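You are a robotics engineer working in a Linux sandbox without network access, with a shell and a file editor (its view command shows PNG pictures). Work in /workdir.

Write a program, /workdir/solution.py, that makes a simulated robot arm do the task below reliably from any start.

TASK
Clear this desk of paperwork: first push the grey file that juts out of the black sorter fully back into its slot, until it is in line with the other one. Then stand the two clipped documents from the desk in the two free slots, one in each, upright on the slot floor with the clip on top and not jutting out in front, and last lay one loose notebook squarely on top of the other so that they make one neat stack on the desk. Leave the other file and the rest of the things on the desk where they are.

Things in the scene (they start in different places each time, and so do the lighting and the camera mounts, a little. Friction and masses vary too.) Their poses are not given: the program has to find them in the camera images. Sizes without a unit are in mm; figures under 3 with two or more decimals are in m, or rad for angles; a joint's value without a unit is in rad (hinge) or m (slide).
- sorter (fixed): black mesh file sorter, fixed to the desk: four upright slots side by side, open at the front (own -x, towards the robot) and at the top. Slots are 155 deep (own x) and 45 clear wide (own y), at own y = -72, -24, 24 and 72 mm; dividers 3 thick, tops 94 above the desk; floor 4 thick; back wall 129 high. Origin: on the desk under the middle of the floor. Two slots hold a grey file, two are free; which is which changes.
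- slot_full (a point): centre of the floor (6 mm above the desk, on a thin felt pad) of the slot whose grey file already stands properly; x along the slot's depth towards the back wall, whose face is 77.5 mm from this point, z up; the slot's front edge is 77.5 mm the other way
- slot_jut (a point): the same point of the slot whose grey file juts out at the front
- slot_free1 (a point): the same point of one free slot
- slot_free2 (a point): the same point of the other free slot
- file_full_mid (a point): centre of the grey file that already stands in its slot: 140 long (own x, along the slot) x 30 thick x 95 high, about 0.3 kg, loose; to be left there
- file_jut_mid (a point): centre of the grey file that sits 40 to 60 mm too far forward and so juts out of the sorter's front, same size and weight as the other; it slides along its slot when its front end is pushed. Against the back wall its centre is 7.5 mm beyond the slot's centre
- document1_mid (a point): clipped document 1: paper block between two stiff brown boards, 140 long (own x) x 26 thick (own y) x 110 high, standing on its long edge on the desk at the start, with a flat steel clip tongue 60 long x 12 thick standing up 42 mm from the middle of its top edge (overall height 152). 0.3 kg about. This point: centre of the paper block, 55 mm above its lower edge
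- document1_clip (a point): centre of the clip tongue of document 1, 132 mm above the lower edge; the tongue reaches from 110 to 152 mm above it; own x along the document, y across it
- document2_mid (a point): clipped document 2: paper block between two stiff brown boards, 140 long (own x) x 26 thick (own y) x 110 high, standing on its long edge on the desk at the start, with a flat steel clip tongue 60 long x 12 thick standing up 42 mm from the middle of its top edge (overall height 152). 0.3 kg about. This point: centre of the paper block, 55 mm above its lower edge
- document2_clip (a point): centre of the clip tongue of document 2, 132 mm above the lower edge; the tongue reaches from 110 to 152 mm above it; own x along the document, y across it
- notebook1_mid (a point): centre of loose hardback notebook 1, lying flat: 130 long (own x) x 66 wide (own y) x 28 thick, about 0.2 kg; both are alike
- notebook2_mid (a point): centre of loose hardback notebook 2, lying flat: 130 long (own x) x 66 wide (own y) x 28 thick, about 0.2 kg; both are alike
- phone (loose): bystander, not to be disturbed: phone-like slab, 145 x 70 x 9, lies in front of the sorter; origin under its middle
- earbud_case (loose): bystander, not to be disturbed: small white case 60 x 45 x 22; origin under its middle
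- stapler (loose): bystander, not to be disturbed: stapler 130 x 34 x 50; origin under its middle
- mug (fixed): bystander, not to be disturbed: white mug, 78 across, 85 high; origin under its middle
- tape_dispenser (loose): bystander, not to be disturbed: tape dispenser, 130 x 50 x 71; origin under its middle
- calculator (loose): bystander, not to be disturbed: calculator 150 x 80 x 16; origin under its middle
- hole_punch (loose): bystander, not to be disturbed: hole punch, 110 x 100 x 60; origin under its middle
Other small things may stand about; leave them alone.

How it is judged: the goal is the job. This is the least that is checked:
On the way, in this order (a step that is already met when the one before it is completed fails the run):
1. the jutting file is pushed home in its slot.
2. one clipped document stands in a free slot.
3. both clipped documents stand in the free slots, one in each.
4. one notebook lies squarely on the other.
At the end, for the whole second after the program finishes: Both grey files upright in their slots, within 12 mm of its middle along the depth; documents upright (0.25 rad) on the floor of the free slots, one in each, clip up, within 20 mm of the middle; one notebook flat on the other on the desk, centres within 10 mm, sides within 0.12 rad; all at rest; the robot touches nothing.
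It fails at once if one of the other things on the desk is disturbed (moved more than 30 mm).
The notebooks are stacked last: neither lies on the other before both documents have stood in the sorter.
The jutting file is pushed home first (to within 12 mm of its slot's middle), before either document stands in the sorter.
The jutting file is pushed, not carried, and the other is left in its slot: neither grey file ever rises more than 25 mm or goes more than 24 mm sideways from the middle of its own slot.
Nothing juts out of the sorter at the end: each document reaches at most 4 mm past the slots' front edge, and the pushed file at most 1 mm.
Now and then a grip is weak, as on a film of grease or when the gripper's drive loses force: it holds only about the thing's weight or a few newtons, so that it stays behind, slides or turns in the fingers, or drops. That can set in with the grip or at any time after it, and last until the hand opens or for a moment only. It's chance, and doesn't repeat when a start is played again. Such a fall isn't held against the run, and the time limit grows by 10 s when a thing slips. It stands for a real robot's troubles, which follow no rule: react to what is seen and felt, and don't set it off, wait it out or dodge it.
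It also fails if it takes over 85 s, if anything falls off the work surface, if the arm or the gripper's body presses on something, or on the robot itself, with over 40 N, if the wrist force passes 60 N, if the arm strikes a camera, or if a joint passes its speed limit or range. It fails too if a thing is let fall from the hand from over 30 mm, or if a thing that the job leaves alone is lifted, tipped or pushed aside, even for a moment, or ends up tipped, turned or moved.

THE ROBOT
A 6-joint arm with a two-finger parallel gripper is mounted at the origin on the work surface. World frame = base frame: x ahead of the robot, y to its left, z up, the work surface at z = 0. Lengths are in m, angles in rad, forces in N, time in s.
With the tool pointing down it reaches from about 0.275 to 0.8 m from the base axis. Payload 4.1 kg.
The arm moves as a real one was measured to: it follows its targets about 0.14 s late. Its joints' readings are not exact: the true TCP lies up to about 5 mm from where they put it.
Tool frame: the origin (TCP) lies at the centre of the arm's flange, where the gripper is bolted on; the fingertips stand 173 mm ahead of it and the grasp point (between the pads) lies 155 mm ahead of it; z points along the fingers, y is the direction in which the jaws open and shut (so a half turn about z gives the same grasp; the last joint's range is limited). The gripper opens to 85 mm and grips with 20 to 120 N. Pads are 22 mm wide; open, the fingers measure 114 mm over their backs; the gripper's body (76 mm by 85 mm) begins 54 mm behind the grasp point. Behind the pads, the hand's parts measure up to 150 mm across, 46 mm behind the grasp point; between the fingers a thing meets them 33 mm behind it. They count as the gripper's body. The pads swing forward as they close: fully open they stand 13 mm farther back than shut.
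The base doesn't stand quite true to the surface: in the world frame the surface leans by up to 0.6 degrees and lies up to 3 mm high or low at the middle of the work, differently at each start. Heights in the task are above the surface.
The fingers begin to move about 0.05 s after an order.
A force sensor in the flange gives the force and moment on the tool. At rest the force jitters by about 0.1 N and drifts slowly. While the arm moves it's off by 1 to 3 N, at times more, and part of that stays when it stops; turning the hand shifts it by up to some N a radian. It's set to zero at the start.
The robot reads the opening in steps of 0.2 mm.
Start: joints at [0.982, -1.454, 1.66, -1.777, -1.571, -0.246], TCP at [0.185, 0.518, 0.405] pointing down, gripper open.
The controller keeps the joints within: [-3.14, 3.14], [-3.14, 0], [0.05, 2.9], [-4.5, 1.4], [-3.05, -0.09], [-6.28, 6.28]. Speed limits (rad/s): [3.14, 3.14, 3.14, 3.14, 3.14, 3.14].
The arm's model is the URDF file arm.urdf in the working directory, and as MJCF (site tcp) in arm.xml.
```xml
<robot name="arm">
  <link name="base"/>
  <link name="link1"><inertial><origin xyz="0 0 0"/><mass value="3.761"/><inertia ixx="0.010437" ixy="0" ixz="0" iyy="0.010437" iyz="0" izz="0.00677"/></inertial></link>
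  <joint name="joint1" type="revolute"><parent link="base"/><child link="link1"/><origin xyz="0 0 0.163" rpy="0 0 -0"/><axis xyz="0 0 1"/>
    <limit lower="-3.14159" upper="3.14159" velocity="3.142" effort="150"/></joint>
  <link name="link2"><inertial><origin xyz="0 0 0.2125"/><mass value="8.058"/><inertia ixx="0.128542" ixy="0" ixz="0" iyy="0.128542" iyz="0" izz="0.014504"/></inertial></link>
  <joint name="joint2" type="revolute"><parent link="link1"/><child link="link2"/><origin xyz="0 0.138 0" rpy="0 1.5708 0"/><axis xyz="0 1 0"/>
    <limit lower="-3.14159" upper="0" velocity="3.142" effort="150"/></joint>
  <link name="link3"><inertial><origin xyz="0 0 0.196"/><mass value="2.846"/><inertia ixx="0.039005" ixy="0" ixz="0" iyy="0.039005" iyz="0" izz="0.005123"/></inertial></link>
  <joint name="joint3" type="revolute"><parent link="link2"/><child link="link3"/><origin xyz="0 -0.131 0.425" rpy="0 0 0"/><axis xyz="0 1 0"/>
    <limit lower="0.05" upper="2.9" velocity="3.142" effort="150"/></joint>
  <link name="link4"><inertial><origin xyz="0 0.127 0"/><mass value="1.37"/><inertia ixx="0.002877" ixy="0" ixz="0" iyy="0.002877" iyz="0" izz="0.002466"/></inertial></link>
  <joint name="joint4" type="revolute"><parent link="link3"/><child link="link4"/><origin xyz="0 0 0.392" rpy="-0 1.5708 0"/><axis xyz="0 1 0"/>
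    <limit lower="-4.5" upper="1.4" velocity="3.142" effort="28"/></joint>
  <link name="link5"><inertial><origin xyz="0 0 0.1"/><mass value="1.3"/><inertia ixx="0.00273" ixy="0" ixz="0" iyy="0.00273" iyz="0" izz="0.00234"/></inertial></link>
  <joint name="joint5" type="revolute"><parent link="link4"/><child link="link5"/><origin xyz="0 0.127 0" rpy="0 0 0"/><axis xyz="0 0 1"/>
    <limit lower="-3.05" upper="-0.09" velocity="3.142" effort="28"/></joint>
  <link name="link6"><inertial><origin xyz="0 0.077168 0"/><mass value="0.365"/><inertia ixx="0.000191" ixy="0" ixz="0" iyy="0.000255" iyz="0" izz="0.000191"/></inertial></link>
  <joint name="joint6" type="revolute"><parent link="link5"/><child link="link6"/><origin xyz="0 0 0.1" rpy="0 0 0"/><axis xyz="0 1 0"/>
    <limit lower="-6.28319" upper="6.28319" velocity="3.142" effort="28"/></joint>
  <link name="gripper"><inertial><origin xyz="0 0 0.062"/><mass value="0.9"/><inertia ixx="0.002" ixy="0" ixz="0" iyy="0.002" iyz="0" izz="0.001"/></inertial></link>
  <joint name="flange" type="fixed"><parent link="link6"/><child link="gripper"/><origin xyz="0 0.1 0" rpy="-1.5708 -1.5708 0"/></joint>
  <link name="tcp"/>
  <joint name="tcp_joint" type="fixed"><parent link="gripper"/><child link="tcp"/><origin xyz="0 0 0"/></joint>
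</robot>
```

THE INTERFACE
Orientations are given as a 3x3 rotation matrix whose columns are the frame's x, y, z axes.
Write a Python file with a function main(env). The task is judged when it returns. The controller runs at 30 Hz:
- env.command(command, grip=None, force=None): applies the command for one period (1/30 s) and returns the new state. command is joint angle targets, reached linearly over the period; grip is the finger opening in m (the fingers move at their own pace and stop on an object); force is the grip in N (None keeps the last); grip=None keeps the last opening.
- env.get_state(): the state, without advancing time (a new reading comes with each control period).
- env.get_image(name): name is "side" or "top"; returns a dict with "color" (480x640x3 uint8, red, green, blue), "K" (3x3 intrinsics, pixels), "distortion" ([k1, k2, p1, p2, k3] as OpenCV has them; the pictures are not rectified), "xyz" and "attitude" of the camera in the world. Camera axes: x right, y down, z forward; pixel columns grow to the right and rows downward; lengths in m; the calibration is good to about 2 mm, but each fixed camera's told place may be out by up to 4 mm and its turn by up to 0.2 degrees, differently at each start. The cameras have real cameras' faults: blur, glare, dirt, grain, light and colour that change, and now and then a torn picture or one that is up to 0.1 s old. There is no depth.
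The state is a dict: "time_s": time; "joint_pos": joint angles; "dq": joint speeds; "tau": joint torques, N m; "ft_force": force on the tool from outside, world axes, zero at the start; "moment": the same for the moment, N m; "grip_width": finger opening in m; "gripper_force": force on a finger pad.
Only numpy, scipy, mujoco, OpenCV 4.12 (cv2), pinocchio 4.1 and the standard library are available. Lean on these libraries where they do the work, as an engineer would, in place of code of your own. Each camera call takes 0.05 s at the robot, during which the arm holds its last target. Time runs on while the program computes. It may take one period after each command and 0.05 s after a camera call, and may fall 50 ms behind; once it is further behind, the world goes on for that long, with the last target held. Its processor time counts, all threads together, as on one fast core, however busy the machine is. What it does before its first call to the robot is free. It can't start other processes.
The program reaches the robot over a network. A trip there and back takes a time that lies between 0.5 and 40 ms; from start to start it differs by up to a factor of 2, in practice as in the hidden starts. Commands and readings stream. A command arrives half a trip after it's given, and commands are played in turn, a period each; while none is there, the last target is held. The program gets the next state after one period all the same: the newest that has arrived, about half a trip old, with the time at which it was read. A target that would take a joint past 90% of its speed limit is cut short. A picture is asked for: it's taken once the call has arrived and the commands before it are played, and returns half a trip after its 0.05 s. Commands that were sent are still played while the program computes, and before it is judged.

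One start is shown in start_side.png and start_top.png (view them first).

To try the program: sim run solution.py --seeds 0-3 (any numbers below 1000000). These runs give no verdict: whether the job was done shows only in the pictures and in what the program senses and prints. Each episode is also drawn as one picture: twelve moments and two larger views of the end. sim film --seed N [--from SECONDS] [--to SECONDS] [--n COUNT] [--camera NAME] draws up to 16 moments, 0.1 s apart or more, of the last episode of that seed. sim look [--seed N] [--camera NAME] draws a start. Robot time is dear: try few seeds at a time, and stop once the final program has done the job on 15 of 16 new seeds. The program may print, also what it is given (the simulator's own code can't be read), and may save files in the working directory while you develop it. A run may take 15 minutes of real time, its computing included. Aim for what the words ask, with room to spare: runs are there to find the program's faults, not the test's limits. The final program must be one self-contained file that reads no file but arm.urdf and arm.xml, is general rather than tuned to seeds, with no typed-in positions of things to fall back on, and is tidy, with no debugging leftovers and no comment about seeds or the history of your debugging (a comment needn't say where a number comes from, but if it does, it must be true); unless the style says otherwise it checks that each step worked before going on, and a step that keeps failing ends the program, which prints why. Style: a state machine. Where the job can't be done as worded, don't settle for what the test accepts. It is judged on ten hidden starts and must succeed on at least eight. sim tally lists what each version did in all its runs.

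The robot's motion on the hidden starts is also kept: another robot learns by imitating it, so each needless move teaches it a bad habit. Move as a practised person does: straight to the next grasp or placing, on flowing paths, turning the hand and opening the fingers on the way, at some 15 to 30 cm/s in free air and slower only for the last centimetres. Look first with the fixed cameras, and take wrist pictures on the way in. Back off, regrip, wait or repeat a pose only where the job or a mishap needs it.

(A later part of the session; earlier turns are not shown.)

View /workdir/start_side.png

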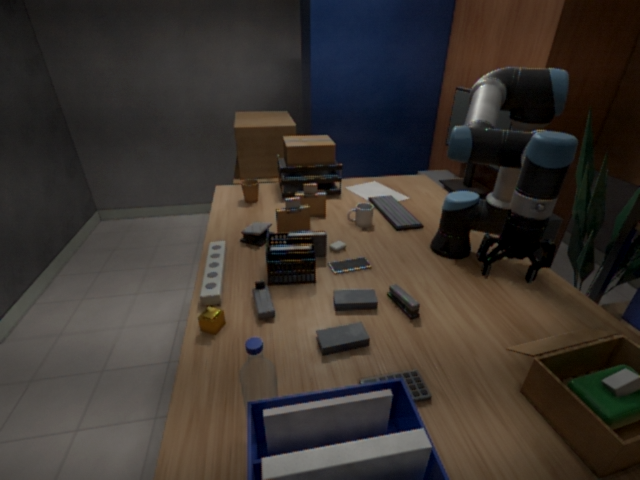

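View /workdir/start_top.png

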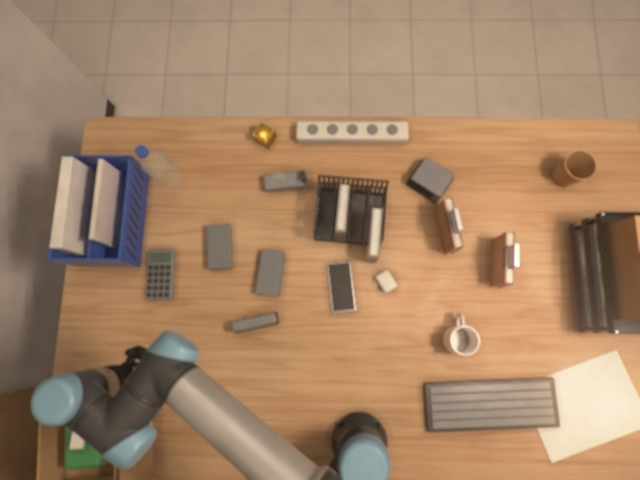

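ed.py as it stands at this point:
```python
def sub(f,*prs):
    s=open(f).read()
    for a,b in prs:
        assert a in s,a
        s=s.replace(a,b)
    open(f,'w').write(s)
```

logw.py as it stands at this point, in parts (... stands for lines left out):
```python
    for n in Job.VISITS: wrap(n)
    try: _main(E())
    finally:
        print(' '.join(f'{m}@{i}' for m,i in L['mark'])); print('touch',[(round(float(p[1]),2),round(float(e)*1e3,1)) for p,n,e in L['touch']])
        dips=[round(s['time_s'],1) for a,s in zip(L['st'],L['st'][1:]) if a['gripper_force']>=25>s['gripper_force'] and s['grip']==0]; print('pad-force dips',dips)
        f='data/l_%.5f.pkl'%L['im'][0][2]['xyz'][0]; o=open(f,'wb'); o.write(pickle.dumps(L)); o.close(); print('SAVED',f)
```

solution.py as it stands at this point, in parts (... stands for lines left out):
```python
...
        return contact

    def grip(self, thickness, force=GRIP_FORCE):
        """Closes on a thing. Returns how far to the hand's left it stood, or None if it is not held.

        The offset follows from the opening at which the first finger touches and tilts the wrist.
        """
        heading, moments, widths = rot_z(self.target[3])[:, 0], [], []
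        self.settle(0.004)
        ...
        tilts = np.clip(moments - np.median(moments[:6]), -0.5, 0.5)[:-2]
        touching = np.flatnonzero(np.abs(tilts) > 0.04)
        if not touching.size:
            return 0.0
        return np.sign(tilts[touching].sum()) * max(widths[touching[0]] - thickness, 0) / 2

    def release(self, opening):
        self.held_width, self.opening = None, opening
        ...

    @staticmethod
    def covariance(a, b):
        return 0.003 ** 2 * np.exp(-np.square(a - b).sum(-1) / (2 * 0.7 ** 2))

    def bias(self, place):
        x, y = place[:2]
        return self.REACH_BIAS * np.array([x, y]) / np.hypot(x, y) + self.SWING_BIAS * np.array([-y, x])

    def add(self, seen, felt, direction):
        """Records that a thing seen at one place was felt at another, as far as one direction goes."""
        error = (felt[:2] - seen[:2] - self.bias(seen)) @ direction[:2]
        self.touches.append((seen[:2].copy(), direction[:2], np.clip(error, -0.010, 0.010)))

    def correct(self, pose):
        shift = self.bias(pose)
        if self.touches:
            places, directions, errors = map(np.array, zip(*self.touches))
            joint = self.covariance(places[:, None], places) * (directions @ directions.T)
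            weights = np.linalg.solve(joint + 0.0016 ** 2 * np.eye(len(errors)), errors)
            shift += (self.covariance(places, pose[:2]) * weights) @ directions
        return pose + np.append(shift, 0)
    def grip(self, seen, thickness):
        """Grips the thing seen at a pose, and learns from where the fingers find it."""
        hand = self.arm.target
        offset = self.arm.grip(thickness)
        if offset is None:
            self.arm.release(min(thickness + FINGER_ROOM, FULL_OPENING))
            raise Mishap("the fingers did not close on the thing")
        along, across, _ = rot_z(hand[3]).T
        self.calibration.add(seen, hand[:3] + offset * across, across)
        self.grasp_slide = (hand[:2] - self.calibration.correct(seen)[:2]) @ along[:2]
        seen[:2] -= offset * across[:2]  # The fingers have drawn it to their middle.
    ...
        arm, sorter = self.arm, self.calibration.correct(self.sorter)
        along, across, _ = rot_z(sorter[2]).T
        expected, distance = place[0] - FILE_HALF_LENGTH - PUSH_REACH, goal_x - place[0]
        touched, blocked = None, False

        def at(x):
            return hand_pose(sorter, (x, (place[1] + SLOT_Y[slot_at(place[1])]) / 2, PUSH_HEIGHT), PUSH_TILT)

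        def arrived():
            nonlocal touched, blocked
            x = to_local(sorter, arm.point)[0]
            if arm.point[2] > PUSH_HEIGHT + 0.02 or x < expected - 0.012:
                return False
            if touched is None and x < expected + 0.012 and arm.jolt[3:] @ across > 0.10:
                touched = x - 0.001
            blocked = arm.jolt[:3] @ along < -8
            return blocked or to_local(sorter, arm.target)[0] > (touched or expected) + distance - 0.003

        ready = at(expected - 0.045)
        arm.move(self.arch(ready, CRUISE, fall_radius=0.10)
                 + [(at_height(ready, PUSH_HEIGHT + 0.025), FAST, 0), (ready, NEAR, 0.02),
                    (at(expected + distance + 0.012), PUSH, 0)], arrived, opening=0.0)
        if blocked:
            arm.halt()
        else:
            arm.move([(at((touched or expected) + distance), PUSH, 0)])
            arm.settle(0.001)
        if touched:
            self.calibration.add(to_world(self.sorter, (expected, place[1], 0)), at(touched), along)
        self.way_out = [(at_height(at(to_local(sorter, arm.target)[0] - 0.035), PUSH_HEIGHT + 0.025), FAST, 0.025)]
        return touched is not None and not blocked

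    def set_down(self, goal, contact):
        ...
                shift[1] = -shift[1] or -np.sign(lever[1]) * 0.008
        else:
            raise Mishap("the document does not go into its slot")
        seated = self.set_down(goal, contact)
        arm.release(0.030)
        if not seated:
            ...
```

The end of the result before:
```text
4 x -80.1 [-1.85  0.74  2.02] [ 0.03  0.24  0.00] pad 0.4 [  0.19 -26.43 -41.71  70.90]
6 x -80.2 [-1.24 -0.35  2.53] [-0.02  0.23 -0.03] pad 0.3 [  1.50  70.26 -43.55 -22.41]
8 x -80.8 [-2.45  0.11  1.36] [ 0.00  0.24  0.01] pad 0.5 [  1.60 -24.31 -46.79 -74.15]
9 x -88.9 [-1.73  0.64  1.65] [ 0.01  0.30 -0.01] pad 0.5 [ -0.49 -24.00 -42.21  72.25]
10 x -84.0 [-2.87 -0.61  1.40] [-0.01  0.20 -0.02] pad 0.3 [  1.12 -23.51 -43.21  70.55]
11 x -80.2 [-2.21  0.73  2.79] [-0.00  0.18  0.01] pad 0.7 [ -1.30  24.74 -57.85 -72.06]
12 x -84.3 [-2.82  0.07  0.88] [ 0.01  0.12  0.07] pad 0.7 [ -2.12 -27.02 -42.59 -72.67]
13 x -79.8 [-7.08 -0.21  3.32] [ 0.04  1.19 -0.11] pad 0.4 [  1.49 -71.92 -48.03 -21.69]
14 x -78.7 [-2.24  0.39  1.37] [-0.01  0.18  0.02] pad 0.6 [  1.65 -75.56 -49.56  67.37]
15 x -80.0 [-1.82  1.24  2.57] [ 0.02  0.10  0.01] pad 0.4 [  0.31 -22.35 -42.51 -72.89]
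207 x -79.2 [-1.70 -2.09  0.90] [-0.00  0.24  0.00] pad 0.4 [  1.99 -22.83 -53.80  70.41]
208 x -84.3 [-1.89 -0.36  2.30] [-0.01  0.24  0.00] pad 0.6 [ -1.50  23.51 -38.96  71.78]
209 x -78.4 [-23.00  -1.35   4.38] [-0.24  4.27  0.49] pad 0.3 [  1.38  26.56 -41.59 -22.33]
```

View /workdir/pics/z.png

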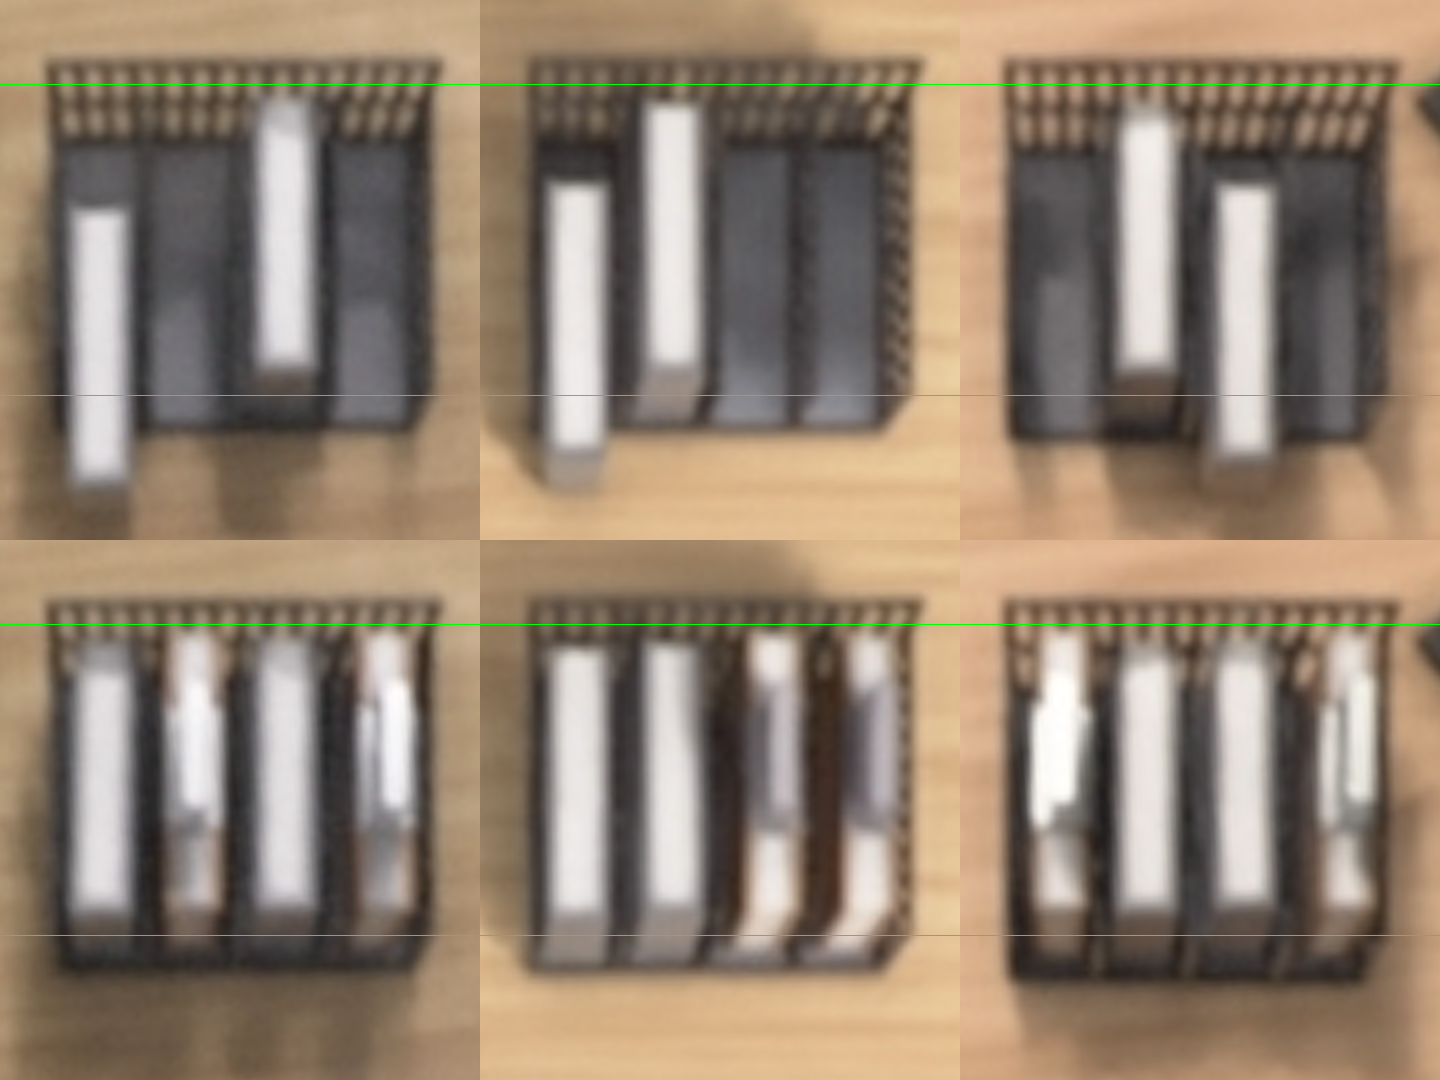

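```bash
cd /workdir; python3 - <<'E'
from ed import sub
sub('arm.py',('''Returns how far to the hand's left it stood, or None if it is not held.

        The offset follows from the opening at which the first finger touches and tilts the wrist.
''','''Returns how far to the hand's left it stood and the doubt in that, or None if not held.

        The offset follows from the opening at which the first finger touches and tilts the wrist. A thing
        that rocks between the fingers tilts it both ways, which leaves the side in doubt.
'''),("            return 0.0\n        return np.sign(tilts[touching].sum()) * max(widths[touching[0]] - thickness, 0) / 2\n",
'''            return 0.0, 0.0
        side = np.sign(tilts[[touching[0], *touching]]).mean()
        distance = max(widths[touching[0]] - thickness, 0) / 2
        return side * distance, np.sqrt(1 - side ** 2) * distance
'''),("def add(self, seen, felt, direction):","def add(self, seen, felt, direction, doubt=0.0):"),("np.clip(error, -0.010, 0.010)))","np.clip(error, -0.010, 0.010), doubt))"),
("places, directions, errors = map","places, directions, errors, doubts = map"),("0.0016 ** 2 * np.eye(len(errors))","np.diag(0.0014 ** 2 + doubts ** 2)"))
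sub('job.py',("        offset = self.arm.grip(thickness)\n        if offset is None:","        touch = self.arm.grip(thickness)\n        if touch is None:"),
("        along, across, _ = rot_z(hand[3]).T\n","        offset, doubt = touch\n        along, across, _ = rot_z(hand[3]).T\n"),("offset * across, across)","offset * across, across, doubt)"),
("        touched, blocked = None, False\n","        touched = None\n"),
('''        def arrived():
            nonlocal touched, blocked
''','''        def end():
            return (expected if touched is None else touched) + distance

        def blocked():
            return arm.jolt[:3] @ along < -6

        def arrived():
            nonlocal touched
'''),
('''            blocked = arm.jolt[:3] @ along < -8
            return blocked or to_local(sorter, arm.target)[0] > (touched or expected) + distance - 0.003
''','''            return blocked() or to_local(sorter, arm.target)[0] > end() - 0.005
'''),
('''        if blocked:
            arm.halt()
        else:
            arm.move([(at((touched or expected) + distance), PUSH, 0)])
            arm.settle(0.001)
        if touched:
''','''        if blocked() or arm.move([(at(end()), FEEL, 0)], blocked) or arm.settle(0.001, blocked):
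            arm.halt()
        if touched is not None:
'''),("return touched is not None and not blocked","return touched is not None and to_local(sorter, arm.point)[0] > end() - 0.004"),
('''        seated = self.set_down''','''        if shift[1]:
            across = rot_z(sorter[2])[:, 1]
            self.calibration.add(self.sorter, sorter + shift[1] * across, across, doubt=0.003)
        seated = self.set_down'''))
sub('logw.py',("for p,n,e in","for p,n,e,_ in"))
E
cat vis.py arm.py job.py > solution.py; rm pics/*; sim run solution.py --seeds 300-305 | grep -v drawn; cp pics/film_* /tmp/films/
```

```bash
cd /workdir; sed -n '1,/^# -* the job/p' solution.py | head -c 29000; for w in $(grep -oE "^(def |class )?[A-Za-z_]+" solution.py | sed 's/def \|class //' | sort -u); do [ $(grep -cw $w solution.py) -lt 2 ] && echo UNUSED $w; done
```

```text
seed 300: ran (30.47 s, 0.76 s of it while the program computed)
  peaks (forces smoothed over 0.04 s; joint_speed as a share of its limit): {'wrist_N': 17.78, 'joint_speed': 0.31}
  printed:
     28.6 s  inspect: files [-1.8, -2.6] and documents [0.4, 0.1] mm beyond the slots' middle
     28.6 s  inspect: the upper notebook is off by 0.3 mm and 0.007 rad
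     28.6 s  done
seed 301: ran (33.29 s, 0.78 s of it while the program computed)
  peaks (forces smoothed over 0.04 s; joint_speed as a share of its limit): {'wrist_N': 19.1, 'joint_speed': 0.31}
  printed:
     31.4 s  inspect: files [1.8, 1.4] and documents [-2.4, 1.1] mm beyond the slots' middle
     31.4 s  inspect: the upper notebook is off by 3.5 mm and 0.011 rad
     31.4 s  done
seed 302: ran (31.31 s, 0.73 s of it while the program computed)
  peaks (forces smoothed over 0.04 s; joint_speed as a share of its limit): {'wrist_N': 21.68, 'joint_speed': 0.31}
  printed:
     29.5 s  inspect: files [0.2, -2.7] and documents [-1.1, -1.7] mm beyond the slots' middle
     29.5 s  inspect: the upper notebook is off by 0.7 mm and 0.002 rad
     29.5 s  done
seed 303: ran (32.45 s, 0.78 s of it while the program computed)
  peaks (forces smoothed over 0.04 s; joint_speed as a share of its limit): {'wrist_N': 21.19, 'joint_speed': 0.31}
  printed:
     30.6 s  inspect: files [1.8, 0.8] and documents [-0.3, -2.5] mm beyond the slots' middle
     30.6 s  inspect: the upper notebook is off by 1.9 mm and 0.002 rad
     30.6 s  done
seed 304: ran (38.89 s, 0.93 s of it while the program computed)
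  peaks (forces smoothed over 0.04 s; joint_speed as a share of its limit): {'wrist_N': 46.49, 'joint_speed': 0.32}
  printed:
     25.2 s  stack_notebook: the grip is giving way
     25.4 s  put_down: the thing slipped out of the hand
     27.2 s  inspect: files [-0.5, -0.4] and documents [0.7, -0.1] mm beyond the slots' middle
     37.1 s  inspect: files [-0.4, -0.4] and documents [0.5, -0.2] mm beyond the slots' middle
     37.1 s  inspect: the upper notebook is off by 4.6 mm and 0.007 rad
     37.1 s  done
seed 305: ran (33.32 s, 0.78 s of it while the program computed)
  peaks (forces smoothed over 0.04 s; joint_speed as a share of its limit): {'wrist_N': 19.27, 'joint_speed': 0.3}
  printed:
     31.5 s  inspect: files [-0.5, -0.7] and documents [0.8, -1.1] mm beyond the slots' middle
     31.5 s  inspect: the upper notebook is off by 4.5 mm and 0.007 rad
     31.5 s  done
6 run
```

```text
from collections import Counter, deque, namedtuple

import cv2
import mujoco
import numpy as np
from scipy.ndimage import gaussian_filter1d
from scipy.spatial.transform import Rotation

cv2.setNumThreads(1)

# ---------------------------------------------------------------- sizes of the things (m)

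SLOT_Y = (-0.072, -0.024, 0.024, 0.072)
SLOT_HALF_DEPTH = 0.0775
SLOT_FLOOR = 0.006
DIVIDER_TOP = 0.094
BACK_WALL_TOP = 0.129
SORTER_HALF_WIDTH = 0.0975
FILE_HALF_LENGTH = 0.070
FILE_TOP = SLOT_FLOOR + 0.095
FILE_HOME = SLOT_HALF_DEPTH - FILE_HALF_LENGTH
DOC_LENGTH = 0.140
DOC_THICKNESS = 0.026
DOC_BODY_TOP = 0.110
DOC_TOP = 0.152
CLIP_HEIGHT = 0.132
CLIP_LENGTH = 0.060
CLIP_THICKNESS = 0.012
BOOK_LENGTH, BOOK_WIDTH, BOOK_THICKNESS = 0.130, 0.066, 0.028

UP = np.array([0.0, 0.0, 1.0])


def rot_z(angle):
    c, s = np.cos(angle), np.sin(angle)
    return np.array([[c, -s, 0.0], [s, c, 0.0], [0.0, 0.0, 1.0]])


def to_world(pose, points):
    """Points given in the frame of a pose (x, y, yaw) on the desk, in the world frame."""
    return np.asarray(points) @ rot_z(pose[2]).T + [pose[0], pose[1], 0.0]


def to_local(pose, point):
    """The (x, y) of a world point in the frame of a pose on the desk."""
    return (np.asarray(point[:2]) - pose[:2]) @ rot_z(pose[2])[:2, :2]


def wrap_half_turn(angle):
    return (angle + np.pi / 2) % np.pi - np.pi / 2


# ---------------------------------------------------------------- shapes, for matching to pictures
# A shape is a list of faces (label, 4 corners), in drawing order. Faces of one label share a colour.

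def box(label, xs, ys, zs, axes="xyz"):
    """Faces of a box, with corners anticlockwise seen from outside."""
    spans, faces = (xs, ys, zs), []
    for axis in map("xyz".index, axes):
        u, v = (axis + 1) % 3, (axis + 2) % 3
        for side in (0, 1):
            corners = np.empty((4, 3))
            corners[:, axis] = spans[axis][side]
            corners[:, u] = [spans[u][i] for i in (0, 1, 1, 0)]
            corners[:, v] = [spans[v][i] for i in (0, 0, 1, 1)]
            faces.append(((label, "xyz"[axis]), corners if side else corners[::-1]))
    return faces


def span(size, centre=0.0):
    return centre - size / 2, centre + size / 2


def placed(pose, faces):
    labels, corners = zip(*faces)
    return list(zip(labels, to_world(pose, corners)))


def notebook_shape(bottom):
    return box("cover", span(BOOK_LENGTH), span(BOOK_WIDTH), (bottom, bottom + BOOK_THICKNESS))


def document_shape():
    return (box("board", span(DOC_LENGTH), span(DOC_THICKNESS), (0, DOC_BODY_TOP))
            + box("paper", span(0.138), span(0.021), (0, DOC_BODY_TOP), "xz")
            + box("clamp", span(0.064), span(0.030), (0.098, 0.112), "yz")
            + box("tongue", span(CLIP_LENGTH), span(CLIP_THICKNESS), (0.112, DOC_TOP)))


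def fallen_document_shape(level):
    """A document lying flat, with its origin under the clip and its x axis pointing to its lower edge."""
    body, middle = (CLIP_HEIGHT - DOC_BODY_TOP, CLIP_HEIGHT), level + DOC_THICKNESS / 2
    return (box("tongue", (CLIP_HEIGHT - DOC_TOP, body[0]), span(CLIP_LENGTH), span(CLIP_THICKNESS, middle))
            + box("board", body, span(DOC_LENGTH), span(DOC_THICKNESS, middle))
            + box("clamp", (body[0] - 0.002, body[0] + 0.012), span(0.064), span(0.030, middle), "z"))


def sorter_shape():
    depth, width = span(2 * SLOT_HALF_DEPTH), span(2 * SORTER_HALF_WIDTH)
    back = (SLOT_HALF_DEPTH, SLOT_HALF_DEPTH + 0.003)
    walls = [span(0.003, y) for y in np.linspace(-0.096, 0.096, 5)]
    faces = box("mesh", back, width, (0, BACK_WALL_TOP), "x")
    for wall in (walls[0], walls[-1]):
        faces += box("mesh", depth, wall, (0, DIVIDER_TOP), "y")
    faces += box("frame", (depth[0], back[1]), width, (0, 0.004))
    faces += box("rail", back, width, (BACK_WALL_TOP - 0.005, BACK_WALL_TOP))
    for y in SLOT_Y:
        faces += box("felt", span(0.150), span(0.042, y), (0, SLOT_FLOOR), "z")
    for wall in walls[1:-1]:
        faces += box("frame", depth, wall, (0, DIVIDER_TOP), "y")
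    for wall in walls:
        faces += box("frame", depth, wall, (DIVIDER_TOP - 0.005, DIVIDER_TOP))
    return faces


def file_shape(name):
    return (box(name, span(0.140), span(0.030), (SLOT_FLOOR, FILE_TOP))
            + box(name + " paper", span(0.136, 0.001), span(0.024), (0, FILE_TOP), "z"))


NOTEBOOK, UPPER_NOTEBOOK = notebook_shape(0), notebook_shape(BOOK_THICKNESS)
DOCUMENT, SORTER = document_shape(), sorter_shape()
FILED_DOCUMENT = [(label, corners + SLOT_FLOOR * UP) for label, corners in DOCUMENT]
FILES = file_shape("full"), file_shape("jutting")


def sorter_with_files(p):
    """p: the sorter's pose, then (x, y) in its frame of the proper file and of the jutting one."""
    return placed(p, SORTER + placed((*p[3:5], 0), FILES[0]) + placed((*p[5:7], 0), FILES[1]))


# ---------------------------------------------------------------- vision

ARM_RADIUS = 0.075
CELL = 0.004
GRID = np.stack(np.meshgrid(np.arange(0.15, 0.95, CELL), np.arange(-0.72, 0.72, CELL), indexing="ij"), -1)

Fit = namedtuple("Fit", "parameters quality colours")


class View:
    """The median of a few pictures from one fixed camera, with its calibration."""

    def __init__(self, frames):
        self.image = np.median([f["color"] for f in frames], axis=0).astype(np.float32)
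        camera = frames[0]
        self.K, self.distortion = np.asarray(camera["K"]), np.asarray(camera["distortion"])
        self.origin, self.attitude = np.asarray(camera["xyz"]), np.asarray(camera["attitude"])
        small = cv2.resize(self.image, None, fx=0.25, fy=0.25, interpolation=cv2.INTER_AREA)
        desk = cv2.resize(cv2.medianBlur(small.astype(np.uint8), 27).astype(np.float32), self.image.shape[1::-1])
        smooth = cv2.GaussianBlur(self.image, (0, 0), 0.7)
        warmth, desk_warmth = ((a[..., 0] - a[..., 2]) / (a[..., 0] + 10) for a in (smooth, desk))
        # Greyness is 0 on wood, in light or shadow, and 1 on anything grey or white.
        self.greyness = np.clip((desk_warmth - warmth) / np.maximum(desk_warmth, 0.15), -0.5, 1.1)
        self.lightness = smooth[..., 1] / (desk[..., 1] + 1)

    def new_greyness(self, earlier):
        """Greyness where the picture differs from an earlier view."""
        change = np.abs(self.greyness - earlier.greyness) + np.abs(self.lightness - earlier.lightness)
        return self.greyness * np.clip(5 * cv2.GaussianBlur(change, (0, 0), 1) - 1, 0, 1)

    def is_blocked(self, points, spine):
        """Whether an arm along the spine stands in the line of sight to any of the points."""
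        rays = (points - self.origin) / np.linalg.norm(points - self.origin, axis=1, keepdims=True)
        return np.linalg.norm(np.cross(spine[:, None] - self.origin, rays), axis=-1).min() < ARM_RADIUS

    def blank_out(self, spine):
        """Keeps an arm along the spine from being taken for a grey thing on the desk."""
        radii = ARM_RADIUS * self.K[0, 0] / ((spine - self.origin) @ self.attitude[:, 2])
        for centre, radius in zip(self.project(spine).astype(int).tolist(), radii):
            cv2.circle(self.greyness, centre, int(radius) + 2, 0, cv2.FILLED)

    def project(self, points):
        local = (np.reshape(points, (-1, 3)) - self.origin) @ self.attitude
        pixels = cv2.projectPoints(local, np.zeros(3), np.zeros(3), self.K, self.distortion)[0]
        return pixels.reshape(*np.shape(points)[:-1], 2)

    def plan(self, layer, height):
        """A picture layer resampled on GRID, in the level plane at the given height."""
        corner = np.append(GRID[0, 0], height) - self.origin
        cell_to_ray = self.attitude.T @ np.column_stack([(0, CELL, 0), (CELL, 0, 0), corner])
        maps = cv2.initUndistortRectifyMap(self.K, self.distortion, np.linalg.inv(cell_to_ray), np.eye(3),
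                                           GRID.shape[1::-1], cv2.CV_32FC1)
        return cv2.remap(layer, *maps, cv2.INTER_LINEAR, borderMode=cv2.BORDER_REPLICATE)

    def draw(self, faces, colours, window, fine=4):
        """Blurred rendering of the faces in a window (left, top, width, height) of the picture."""
        labels, corners = zip(*faces)
        corners = np.array(corners)
        normals = np.cross(corners[:, 1] - corners[:, 0], corners[:, 2] - corners[:, 1])
        facing = np.einsum("ij,ij->i", normals, self.origin - corners[:, 0]) > 0
        polygons = np.round(((self.project(corners) - window[:2] + 0.5) * fine - 0.5) * 16).astype(np.int32)
        canvas = np.zeros((window[3] * fine, window[2] * fine, 4), np.float32)
        for i in np.flatnonzero(facing):
            cv2.fillConvexPoly(canvas, polygons[i], colours.get(labels[i], (0, 0, 0, 0)), shift=4)
        return cv2.GaussianBlur(cv2.resize(canvas, tuple(window[2:]), interpolation=cv2.INTER_AREA), (0, 0), 0.9)

    def window(self, faces, margin):
        pixels = self.project([corners for _, corners in faces]).reshape(-1, 2)
        low = np.maximum(pixels.min(0) - margin, 0).astype(int)
        high = np.minimum(pixels.max(0) + margin, self.image.shape[1::-1]).astype(int)
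        return np.concatenate([low, high - low])

    def fit(self, model, start, steps, rounds=8):
        """Adjusts the parameters of model(parameters) -> faces until its rendering matches the picture.

        The colours of the faces and of the desk around them are solved for in each round. The fit's
        quality is the share of the local colour variation that the model explains.
        """
        p, steps = np.array(start, float), np.asarray(steps)
        window = self.window(model(p), 8)
        left, top, width, height = window
        patch = self.image[top:top + height, left:left + width]
        ramps = np.dstack([np.ones((height, width)), *np.meshgrid(np.linspace(-1, 1, width), np.linspace(-1, 1, height))])
        labels = list(dict.fromkeys(label for label, _ in model(p)))
        for _ in range(rounds):
            faces = model(p)
            cover = np.dstack([self.draw(faces, dict(zip(labels[i:i + 4], np.eye(4).tolist())), window)
                               for i in range(0, len(labels), 4)])[..., :len(labels)]
            alpha = cover.sum(-1, keepdims=True)
            near = cv2.dilate((alpha > 0.5).astype(np.uint8), np.ones((9, 9), np.uint8)) > 0
            basis, seen = np.hstack([cover[near], (ramps * (1 - alpha))[near]]), patch[near]
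            weights = np.ones((len(seen), 1))
            for _ in range(3):
                normal = (basis * weights).T @ basis + 0.02 * np.eye(basis.shape[1])
                colours = np.linalg.solve(normal, (basis * weights).T @ seen)
                error = seen - basis @ colours
                # Whitening plays down the direction in colour space in which shadows and wood grain vary.
                spread = (error * weights).T @ error / weights.sum() + 6 * np.eye(3)
                whiten = np.linalg.cholesky(np.linalg.inv(spread))
                weights = 1 / (1 + np.square(error @ whiten).sum(1, keepdims=True) / 6)
            palette = {label: (*colour, 1) for label, colour in zip(labels, colours)}
            desk, root, columns = ramps[near] @ colours[-3:], np.sqrt(weights), []
            for step in np.diag(steps):
                change = (self.draw(model(p + step), palette, window) - self.draw(model(p - step), palette, window))[near] / 2
                change = change[:, :3] - change[:, 3:] * desk
                change -= basis @ np.linalg.solve(normal, (basis * weights).T @ change)
                columns.append((change @ whiten * root).ravel())
            update = np.linalg.lstsq(np.transpose(columns), (error @ whiten * root).ravel(), rcond=1e-3)[0]
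            p += np.clip(1.3 * update, -3, 3) * steps
            if np.abs(update).max() < 0.12:
                break
        quality = 1 - np.abs(error @ whiten).sum() / np.abs((seen - seen.mean(0)) @ whiten).sum()
        return Fit(p, quality, dict(zip(labels, colours)))

    def fit_pose(self, shape, start, rounds=14):
        return self.fit(lambda pose: placed(pose, shape), start, (0.001, 0.001, 0.015), rounds)


def search(plan, patches, yaws, allowed, count):
    """The best (score, pose) matches in a plan of a pattern of rectangles (xs, ys, value).

    Later rectangles cover earlier ones. The score is a correlation that discounts faint contrast.
    """
    reach = int(np.ceil(max(np.hypot(np.abs(xs).max(), np.abs(ys).max()) for xs, ys, _ in patches) / CELL))
    rows, cols = np.nonzero(allowed)
    crop = np.s_[max(rows.min() - reach, 0):rows.max() + reach, max(cols.min() - reach, 0):cols.max() + reach]
    plan, allowed, grid = plan[crop], allowed[crop], GRID[crop]
    offsets = np.moveaxis(np.mgrid[-reach:reach + 1, -reach:reach + 1], 0, -1) * CELL
    scores = []
    for yaw in yaws:
        local = offsets @ rot_z(yaw)[:2, :2]
        pattern, support = np.zeros((2, *local.shape[:2]))
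        for xs, ys, value in patches:
            low, high = np.transpose([xs, ys])
            inside = np.clip(np.minimum(local - low, high - local) / CELL + 0.5, 0, 1).prod(-1)
            pattern += inside * (value - pattern)
            support = np.maximum(support, inside)
        support /= support.sum()
        pattern -= (pattern * support).sum()
        variance = cv2.filter2D(plan * plan, -1, support) - cv2.filter2D(plan, -1, support) ** 2
        scores.append(cv2.filter2D(plan, -1, pattern * support)
                      / np.sqrt((pattern ** 2 * support).sum() * (variance + 0.005)))
    best, best_yaw, found = np.where(allowed, np.max(scores, 0), -1), np.argmax(scores, 0), []
    for _ in range(count):
        cell = np.unravel_index(best.argmax(), best.shape)
        found.append((best[cell], np.append(grid[cell], yaws[best_yaw[cell]])))
        best[region(found[-1][1], span(0.24), span(0.066))[crop]] = -1
    return found


def region(pose, xs, ys):
    """Cells of GRID within a rectangle in the frame of a pose."""
    local = (GRID - pose[:2]) @ rot_z(pose[2])[:2, :2]
    low, high = np.transpose([xs, ys])
    return ((local > low) & (local < high)).all(-1)


def around(point, radius):
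    return np.linalg.norm(GRID - point[:2], axis=-1) < radius


WORK_HALF_WIDTH = 0.52
WORK_AREA = region(np.zeros(3), (0.36, 0.78), span(2 * WORK_HALF_WIDTH))
SURE_MATCH = 0.7
ANY_YAW = np.linspace(-np.pi / 2, np.pi / 2, 24, endpoint=False)
NOTEBOOK_PATTERN = [(span(0.16), span(0.096), 0), (span(BOOK_LENGTH), span(BOOK_WIDTH), 1)]
DOCUMENT_PATTERN = [(span(0.17), span(0.066), 0), (span(0.138), span(0.021), 1), (span(0.064), span(0.036), 1)]


def find_sorter(view):
    """The fit of sorter_with_files."""
    darkness = view.plan(1 - np.minimum(view.lightness, 1), 0.03)
    solid = cv2.morphologyEx(darkness, cv2.MORPH_CLOSE, np.ones((1, 11), np.uint8))
    pattern = [(span(0.21), span(0.25), 0), (span(0.165), span(0.20), 1)]
    _, pose = max(search(solid, pattern, np.linspace(-0.36, 0.36, 7), WORK_AREA, 4),
                  key=lambda match: match[0] * solid[region(match[1], *pattern[1][:2])].mean())
    # The files' white top edges give the sorter's direction and which slots are taken.
    pattern = [(span(0.16), span(0.052), 0), (span(0.136), span(0.024), 1)]
    files = [file for _, file in search(view.plan(view.lightness, FILE_TOP), pattern, pose[2] + np.linspace(-0.16, 0.16, 9),
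                                        region(pose, (-0.09, 0.04), span(0.20)), 2)]
    pose[2] = np.mean([file[2] for file in files])
    jutting, full = sorted((to_local(pose, file) for file in files), key=lambda xy: xy[0])
    shift = np.array([full[0], np.mean([y - SLOT_Y[slot_at(y)] for _, y in (full, jutting)])])
    start = [*to_world(pose, [*shift, 0])[:2], pose[2], *(full - shift), *(jutting - shift)]
    return view.fit(sorter_with_files, start, (0.001, 0.001, 0.01, 0.001, 0.001, 0.001, 0.001), rounds=10)


def slot_at(y):
    return int(np.abs(np.subtract(SLOT_Y, y)).argmin())


def find_notebooks(view, allowed, yaws, count):
    """Poses of up to count notebooks lying flat."""
    found = search(view.plan(view.greyness, 0.7 * BOOK_THICKNESS), NOTEBOOK_PATTERN, yaws, allowed, count)
    return [view.fit_pose(NOTEBOOK, pose).parameters for score, pose in found if score > 0.55]


def is_greyer(colour, brown):
    return colour[2] * brown[0] >= 1.12 * brown[2] * colour[0]


def is_standing_document(fit):
    paper, board = fit.colours["paper", "z"], fit.colours["board", "y"]
    return fit.quality > 0.5 and paper[2] > 1.15 * board[2] and is_greyer(paper, board)


def find_documents(view, allowed, yaws, count):
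    """Poses of up to count documents standing on the desk."""
    found = search(view.plan(view.greyness, DOC_BODY_TOP), DOCUMENT_PATTERN, yaws, allowed, count + 2)
    poses = [view.fit_pose(DOCUMENT, pose).parameters for score, pose in found[:count] if score > SURE_MATCH]
    if len(poses) == count:
        return poses
    # Where glare bleaches the desk, a document shows as a dark patch rather than a grey one.
    outline = [(span(0.20), span(0.11), 1), (span(0.145), span(0.05), 0)]
    doubtful = found[len(poses):] + search(view.plan(view.lightness, DOC_BODY_TOP / 2), outline, yaws, allowed, count + 2)
    for fit in sorted((view.fit_pose(DOCUMENT, pose) for _, pose in doubtful), key=lambda fit: -fit.quality):
        is_new = all(np.linalg.norm(fit.parameters[:2] - pose[:2]) > 0.06 for pose in poses)
        if is_new and is_standing_document(fit):
            poses.append(fit.parameters)
    return poses[:count]


def find_dropped_document(view, earlier, old_pose, lost_at, sorter):
    """(pose, None) of a document that stands, (pose, level) of one that lies flat, or None."""
    fresh, nearby = view.new_greyness(earlier), around(lost_at, 0.25)
    standing = (search(view.plan(view.greyness, DOC_BODY_TOP), DOCUMENT_PATTERN, ANY_YAW, around(old_pose, 0.04), 1)
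                + search(view.plan(fresh, DOC_BODY_TOP), DOCUMENT_PATTERN, ANY_YAW,
                         nearby & ~region(sorter, span(0.24), span(0.21)), 1))
    for score, pose in standing:
        if score > SURE_MATCH and (fit := view.fit_pose(DOCUMENT, pose)).quality > 0.5:
            return fit.parameters, None
    if is_standing_document(fit := view.fit_pose(DOCUMENT, old_pose)):
        return fit.parameters, None
    clip = [(span(0.09), span(0.09), 0), (span(0.056), span(0.056), 1)]
    lying = []
    for level, allowed in ((0.0, ~region(sorter, span(0.19), span(0.23))), (FILE_TOP, region(sorter, span(0.26), span(0.34)))):
        if not (allowed & nearby).any():
            continue
        shape = fallen_document_shape(level)
        for score, pose in search(view.plan(fresh, level + 0.02), clip, ANY_YAW[:12], allowed & nearby, 2):
            if score > 0.5:
                rough = [view.fit_pose(shape, pose + (0, 0, turn), rounds=3) for turn in np.arange(8) * np.pi / 4]
                fit = view.fit_pose(shape, max(rough, key=lambda fit: fit.quality).parameters)
                middle = to_local(sorter, to_world(fit.parameters, (CLIP_HEIGHT - DOC_BODY_TOP / 2, 0, 0)))
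                is_on_sorter = (np.abs(middle) < (SLOT_HALF_DEPTH, SORTER_HALF_WIDTH)).all()
                if is_on_sorter == (level > 0) and is_greyer(fit.colours["tongue", "z"], fit.colours["board", "z"]):
                    lying.append((fit.quality, fit.parameters, level))
    best = max(lying, key=lambda found: found[0], default=(0,))
    return best[1:] if best[0] > 0.45 else None


def find_dropped_notebook(view, earlier, old_pose, lost_at, base):
    """The pose of a notebook that lies on the desk, clear of the base notebook, or None."""
    clear = ~region(base, span(0.20), span(0.12))
    for layer, allowed in ((view.greyness, around(old_pose, 0.10)), (view.new_greyness(earlier), around(lost_at, 0.20))):
        score, pose = search(view.plan(layer, 0.7 * BOOK_THICKNESS), NOTEBOOK_PATTERN, ANY_YAW, allowed & clear, 1)[0]
        fit = view.fit_pose(NOTEBOOK, pose)
        if score > SURE_MATCH and fit.quality > 0.5:
            return fit.parameters
    return None


def measure_stack(view, earlier, base):
    """Poses of the upper and the lower notebook."""
    def model(p):
        return placed(p[3:], NOTEBOOK) + placed(p[:3], UPPER_NOTEBOOK)

    upper = np.maximum(view.plan(view.new_greyness(earlier), 2 * BOOK_THICKNESS),
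                       0.5 * region(base, span(BOOK_LENGTH), span(BOOK_WIDTH)))
    starts = base, search(upper, NOTEBOOK_PATTERN, base[2] + ANY_YAW, around(base, 0.10), 1)[0][1]
    fits = [view.fit(model, np.append(start, base), (0.001, 0.001, 0.015) * 2) for start in starts]
    return (fits[1] if fits[1].quality > fits[0].quality + 0.03 else fits[0]).parameters.reshape(2, 3)


def find_paper_edge(view, sorter, slot):
    """The (x, y) in the sorter where a slot looks most like the top of a document or file."""
    pattern = [(span(0.16), span(0.046), 0), (span(0.138), span(0.021), 1), (span(0.064), span(0.030), 0.5)]
    _, pose = search(view.plan(view.lightness, SLOT_FLOOR + DOC_BODY_TOP), pattern, [sorter[2]],
                     region(sorter, (-0.07, 0.02), span(0.026, SLOT_Y[slot])), 1)[0]
    return to_local(sorter, pose)


def paper_lightness(view, sorter, place):
    """Lightness, brown not counted, where the paper of a document at (x, y) in the sorter would show."""
    ends = region(sorter, span(0.124, place[0]), span(0.010, place[1])) & ~region(sorter, span(0.084, place[0]), span(1))
    return np.median(view.plan(view.lightness * np.clip(3 * view.greyness, 0, 1), SLOT_FLOOR + DOC_BODY_TOP)[ends])


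def measure_in_sorter(view, sorter, shapes, starts):
    """The (x, y) in the sorter of each of the shapes that stand in its slots."""
    camera_y = to_local(sorter, view.origin)[1]
    far_first = sorted(range(len(shapes)), key=lambda i: -abs(starts[i][1] - camera_y))

    def model(p):
        return placed(sorter, sum((placed((p[2 * i], p[2 * i + 1], 0), shapes[i]) for i in far_first), SORTER))

    return view.fit(model, np.ravel(starts), np.full(np.size(starts), 0.001), rounds=5).parameters.reshape(-1, 2)


# ---------------------------------------------------------------- arm
# A hand pose is (x, y, z, yaw, tilt): the grasp point, the heading across the jaws, and how far the
# fingers lean from straight down towards that heading.

PERIOD = 1 / 30
GRASP_OFFSET = 0.155
TIP_BEYOND_GRASP = 0.018
PAD_HALF_WIDTH = 0.011
FULL_OPENING = 0.085
GRIP_FORCE = 32.0
FAST, NEAR, PUSH, FEEL, TOUCH = 0.28, 0.12, 0.06, 0.033, 0.02  # Speeds, m/s.
BUMP_FORCE = 15.0
CRUISE = 0.215  # Height of the grasp point at which the fingers clear every clip.
ACCELERATION = 0.9
METRIC = np.array([1, 1, 1, 0.2, 0.25])  # Path length per unit of each pose coordinate.


def hand_rotation(pose):
    return Rotation.from_euler("ZYX", [pose[3], -pose[4], np.pi]).as_matrix()


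def hand_pose(frame, offset, tilt=0.0):
    """The hand pose at an offset in the frame of a pose on the desk, and lined up with it."""
    return np.array([*to_world(frame, offset), frame[2], tilt])


def at_height(pose, z):
    return np.array([pose[0], pose[1], z, pose[3], pose[4]])


def trajectory(start, legs):
    """Hand poses, one per period, along legs (pose, top speed, radius by which to cut its corner)."""
    def length(step):
        return np.linalg.norm(step * METRIC, axis=-1)

    path, limits = [start], [0.0]
    for i, (corner, speed, radius) in enumerate(legs):
        after, next_speed, next_radius = legs[min(i + 1, len(legs) - 1)]
        back, ahead = path[-1] - corner, after - corner
        entry = corner + back * min(1, radius / (length(back) + 1e-9))
        leave = corner + ahead * min(1, radius / max(length(ahead), radius + next_radius, 1e-9))
        for a, b, c, limit in ((path[-1], (path[-1] + entry) / 2, entry, speed), (entry, corner, leave, max(speed, next_speed))):
            size = length(b - a) + length(c - b)
            if size > 1e-5:
                u = np.linspace(0, 1, int(size / 0.002) + 3)[1:, None]
                path.extend((1 - u) ** 2 * a + 2 * u * (1 - u) * b + u ** 2 * c)
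                limits.extend([limit] * len(u))
    if len(path) == 1:
        return [start]
    steps = np.diff(path, axis=0)
    ds = length(steps)
    bend = length(np.diff(steps / ds[:, None], axis=0)) / (ds[1:] + ds[:-1]) * 2
    v = np.zeros(len(path))
    v[1:-1] = np.minimum.reduce([limits[1:-1], limits[2:], np.sqrt(1.5 * ACCELERATION / (bend + 1e-6))])
    for i in range(len(ds)):
        v[i + 1] = min(v[i + 1], (v[i] ** 2 + 2 * ACCELERATION * ds[i]) ** 0.5)
    for i in reversed(range(len(ds))):
        v[i] = min(v[i], (v[i + 1] ** 2 + 2 * ACCELERATION * ds[i]) ** 0.5)
    times = np.append(0, np.cumsum(2 * ds / (v[1:] + v[:-1])))
    ticks = np.arange(0, times[-1] + 2 * PERIOD, PERIOD)
    poses = np.transpose([np.interp(ticks, times, column) for column in np.transpose(path)])
    return gaussian_filter1d(poses, 1.0, axis=0, mode="nearest")


class Failure(Exception):
    """The job cannot be finished."""


class Mishap(Exception):
    """A move was cut short, by a bump or by a failing grip."""


class Arm:
    def __init__(self, env):
        self.env = env
        self.model = mujoco.MjModel.from_xml_path("arm.xml")
        self.data = mujoco.MjData(self.model)
        self.state = env.get_state()
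        self.joints = np.array(self.state["joint_pos"])
        point, rotation = self.forward(self.joints)
        heading = np.arctan2(rotation[1, 0], rotation[0, 0])
        self.half_turn = rot_z(heading - wrap_half_turn(heading))
        self.target = np.array([*point, wrap_half_turn(heading), 0.0])
        self.opening, self.grip_force = FULL_OPENING, GRIP_FORCE
        self.held_width = self.gripped_at = None
        self.wrenches = deque(maxlen=12)
        self.tare()

    def forward(self, joints):
        self.data.qpos[:] = joints
        mujoco.mj_kinematics(self.model, self.data)
        site = self.data.site("tcp")
        rotation = site.xmat.reshape(3, 3).copy()
        return site.xpos + GRASP_OFFSET * rotation[:, 2], rotation

    def inverse(self, pose, joints):
        goal, jacobian = hand_rotation(pose) @ self.half_turn, np.zeros((6, 6))
        for _ in range(20):
            point, rotation = self.forward(joints)
            error = np.append(pose[:3] - point, Rotation.from_matrix(goal @ rotation.T).as_rotvec())
            if np.abs(error).max() < 2e-5:
                return joints
            mujoco.mj_comPos(self.model, self.data)
            mujoco.mj_jac(self.model, self.data, jacobian[:3], jacobian[3:], point, self.model.body("gripper").id)
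            joints = joints + np.linalg.solve(jacobian.T @ jacobian + 1e-5 * np.eye(6), jacobian.T @ error)
        raise Failure(f"the hand cannot reach {pose[:3].round(3)}")

    @property
    def point(self):
        return self.forward(self.state["joint_pos"])[0]

    @property
    def width(self):
        return self.state["grip_width"]

    @property
    def wrench(self):
        return np.append(self.state["ft_force"], self.state["moment"])

    @property
    def jolt(self):
        """Force and moment relative to a moment ago, which leaves out the sensor's drift and the load."""
        return self.wrench - np.median(list(self.wrenches)[:7], axis=0)

    def tare(self):
        self.wrenches.extend([self.wrench] * self.wrenches.maxlen)

    def step(self, pose=None):
        if pose is not None:
            self.joints, self.target = self.inverse(pose, self.joints), pose
        self.state = self.env.command(self.joints, self.opening, self.grip_force)
        self.wrenches.append(self.wrench)

    def settle(self, tolerance, stop=lambda: False):
        """Lets the arm catch up with its target. Returns whether stop() came first."""
        for _ in range(15):
            if np.linalg.norm(self.point - self.target[:3]) < tolerance:
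                break
            self.step()
            if stop():
                return True
        return False

    def halt(self):
        """Takes back the part of the move that the lagging arm has not made yet."""
        point = self.point
        for recoil in (np.clip(point - self.target[:3], -0.003, 0.003), 0):
            self.step(np.append(point + recoil, self.target[3:]))

    def brake(self, stride):
        """Runs out sideways while returning to the height at which the arm is."""
        climb = (self.point[2] + 0.003 - self.target[2]) / 3
        for share in (0.75, 0.5, 0.25):
            self.step(at_height(self.target + share * stride, self.target[2] + climb))

    def move(self, legs, stop=lambda: False, opening=None):
        """Follows the legs, setting the opening once under way. Returns whether stop() ended the move."""
        origin = self.point
        for tick, pose in enumerate(trajectory(self.target, legs)):
            stride = pose - self.target
            self.step(pose)
            if opening is not None and (origin[2] > CRUISE - 0.01 or np.linalg.norm(self.point - origin) >UNUSED cv
UNUSED main
```

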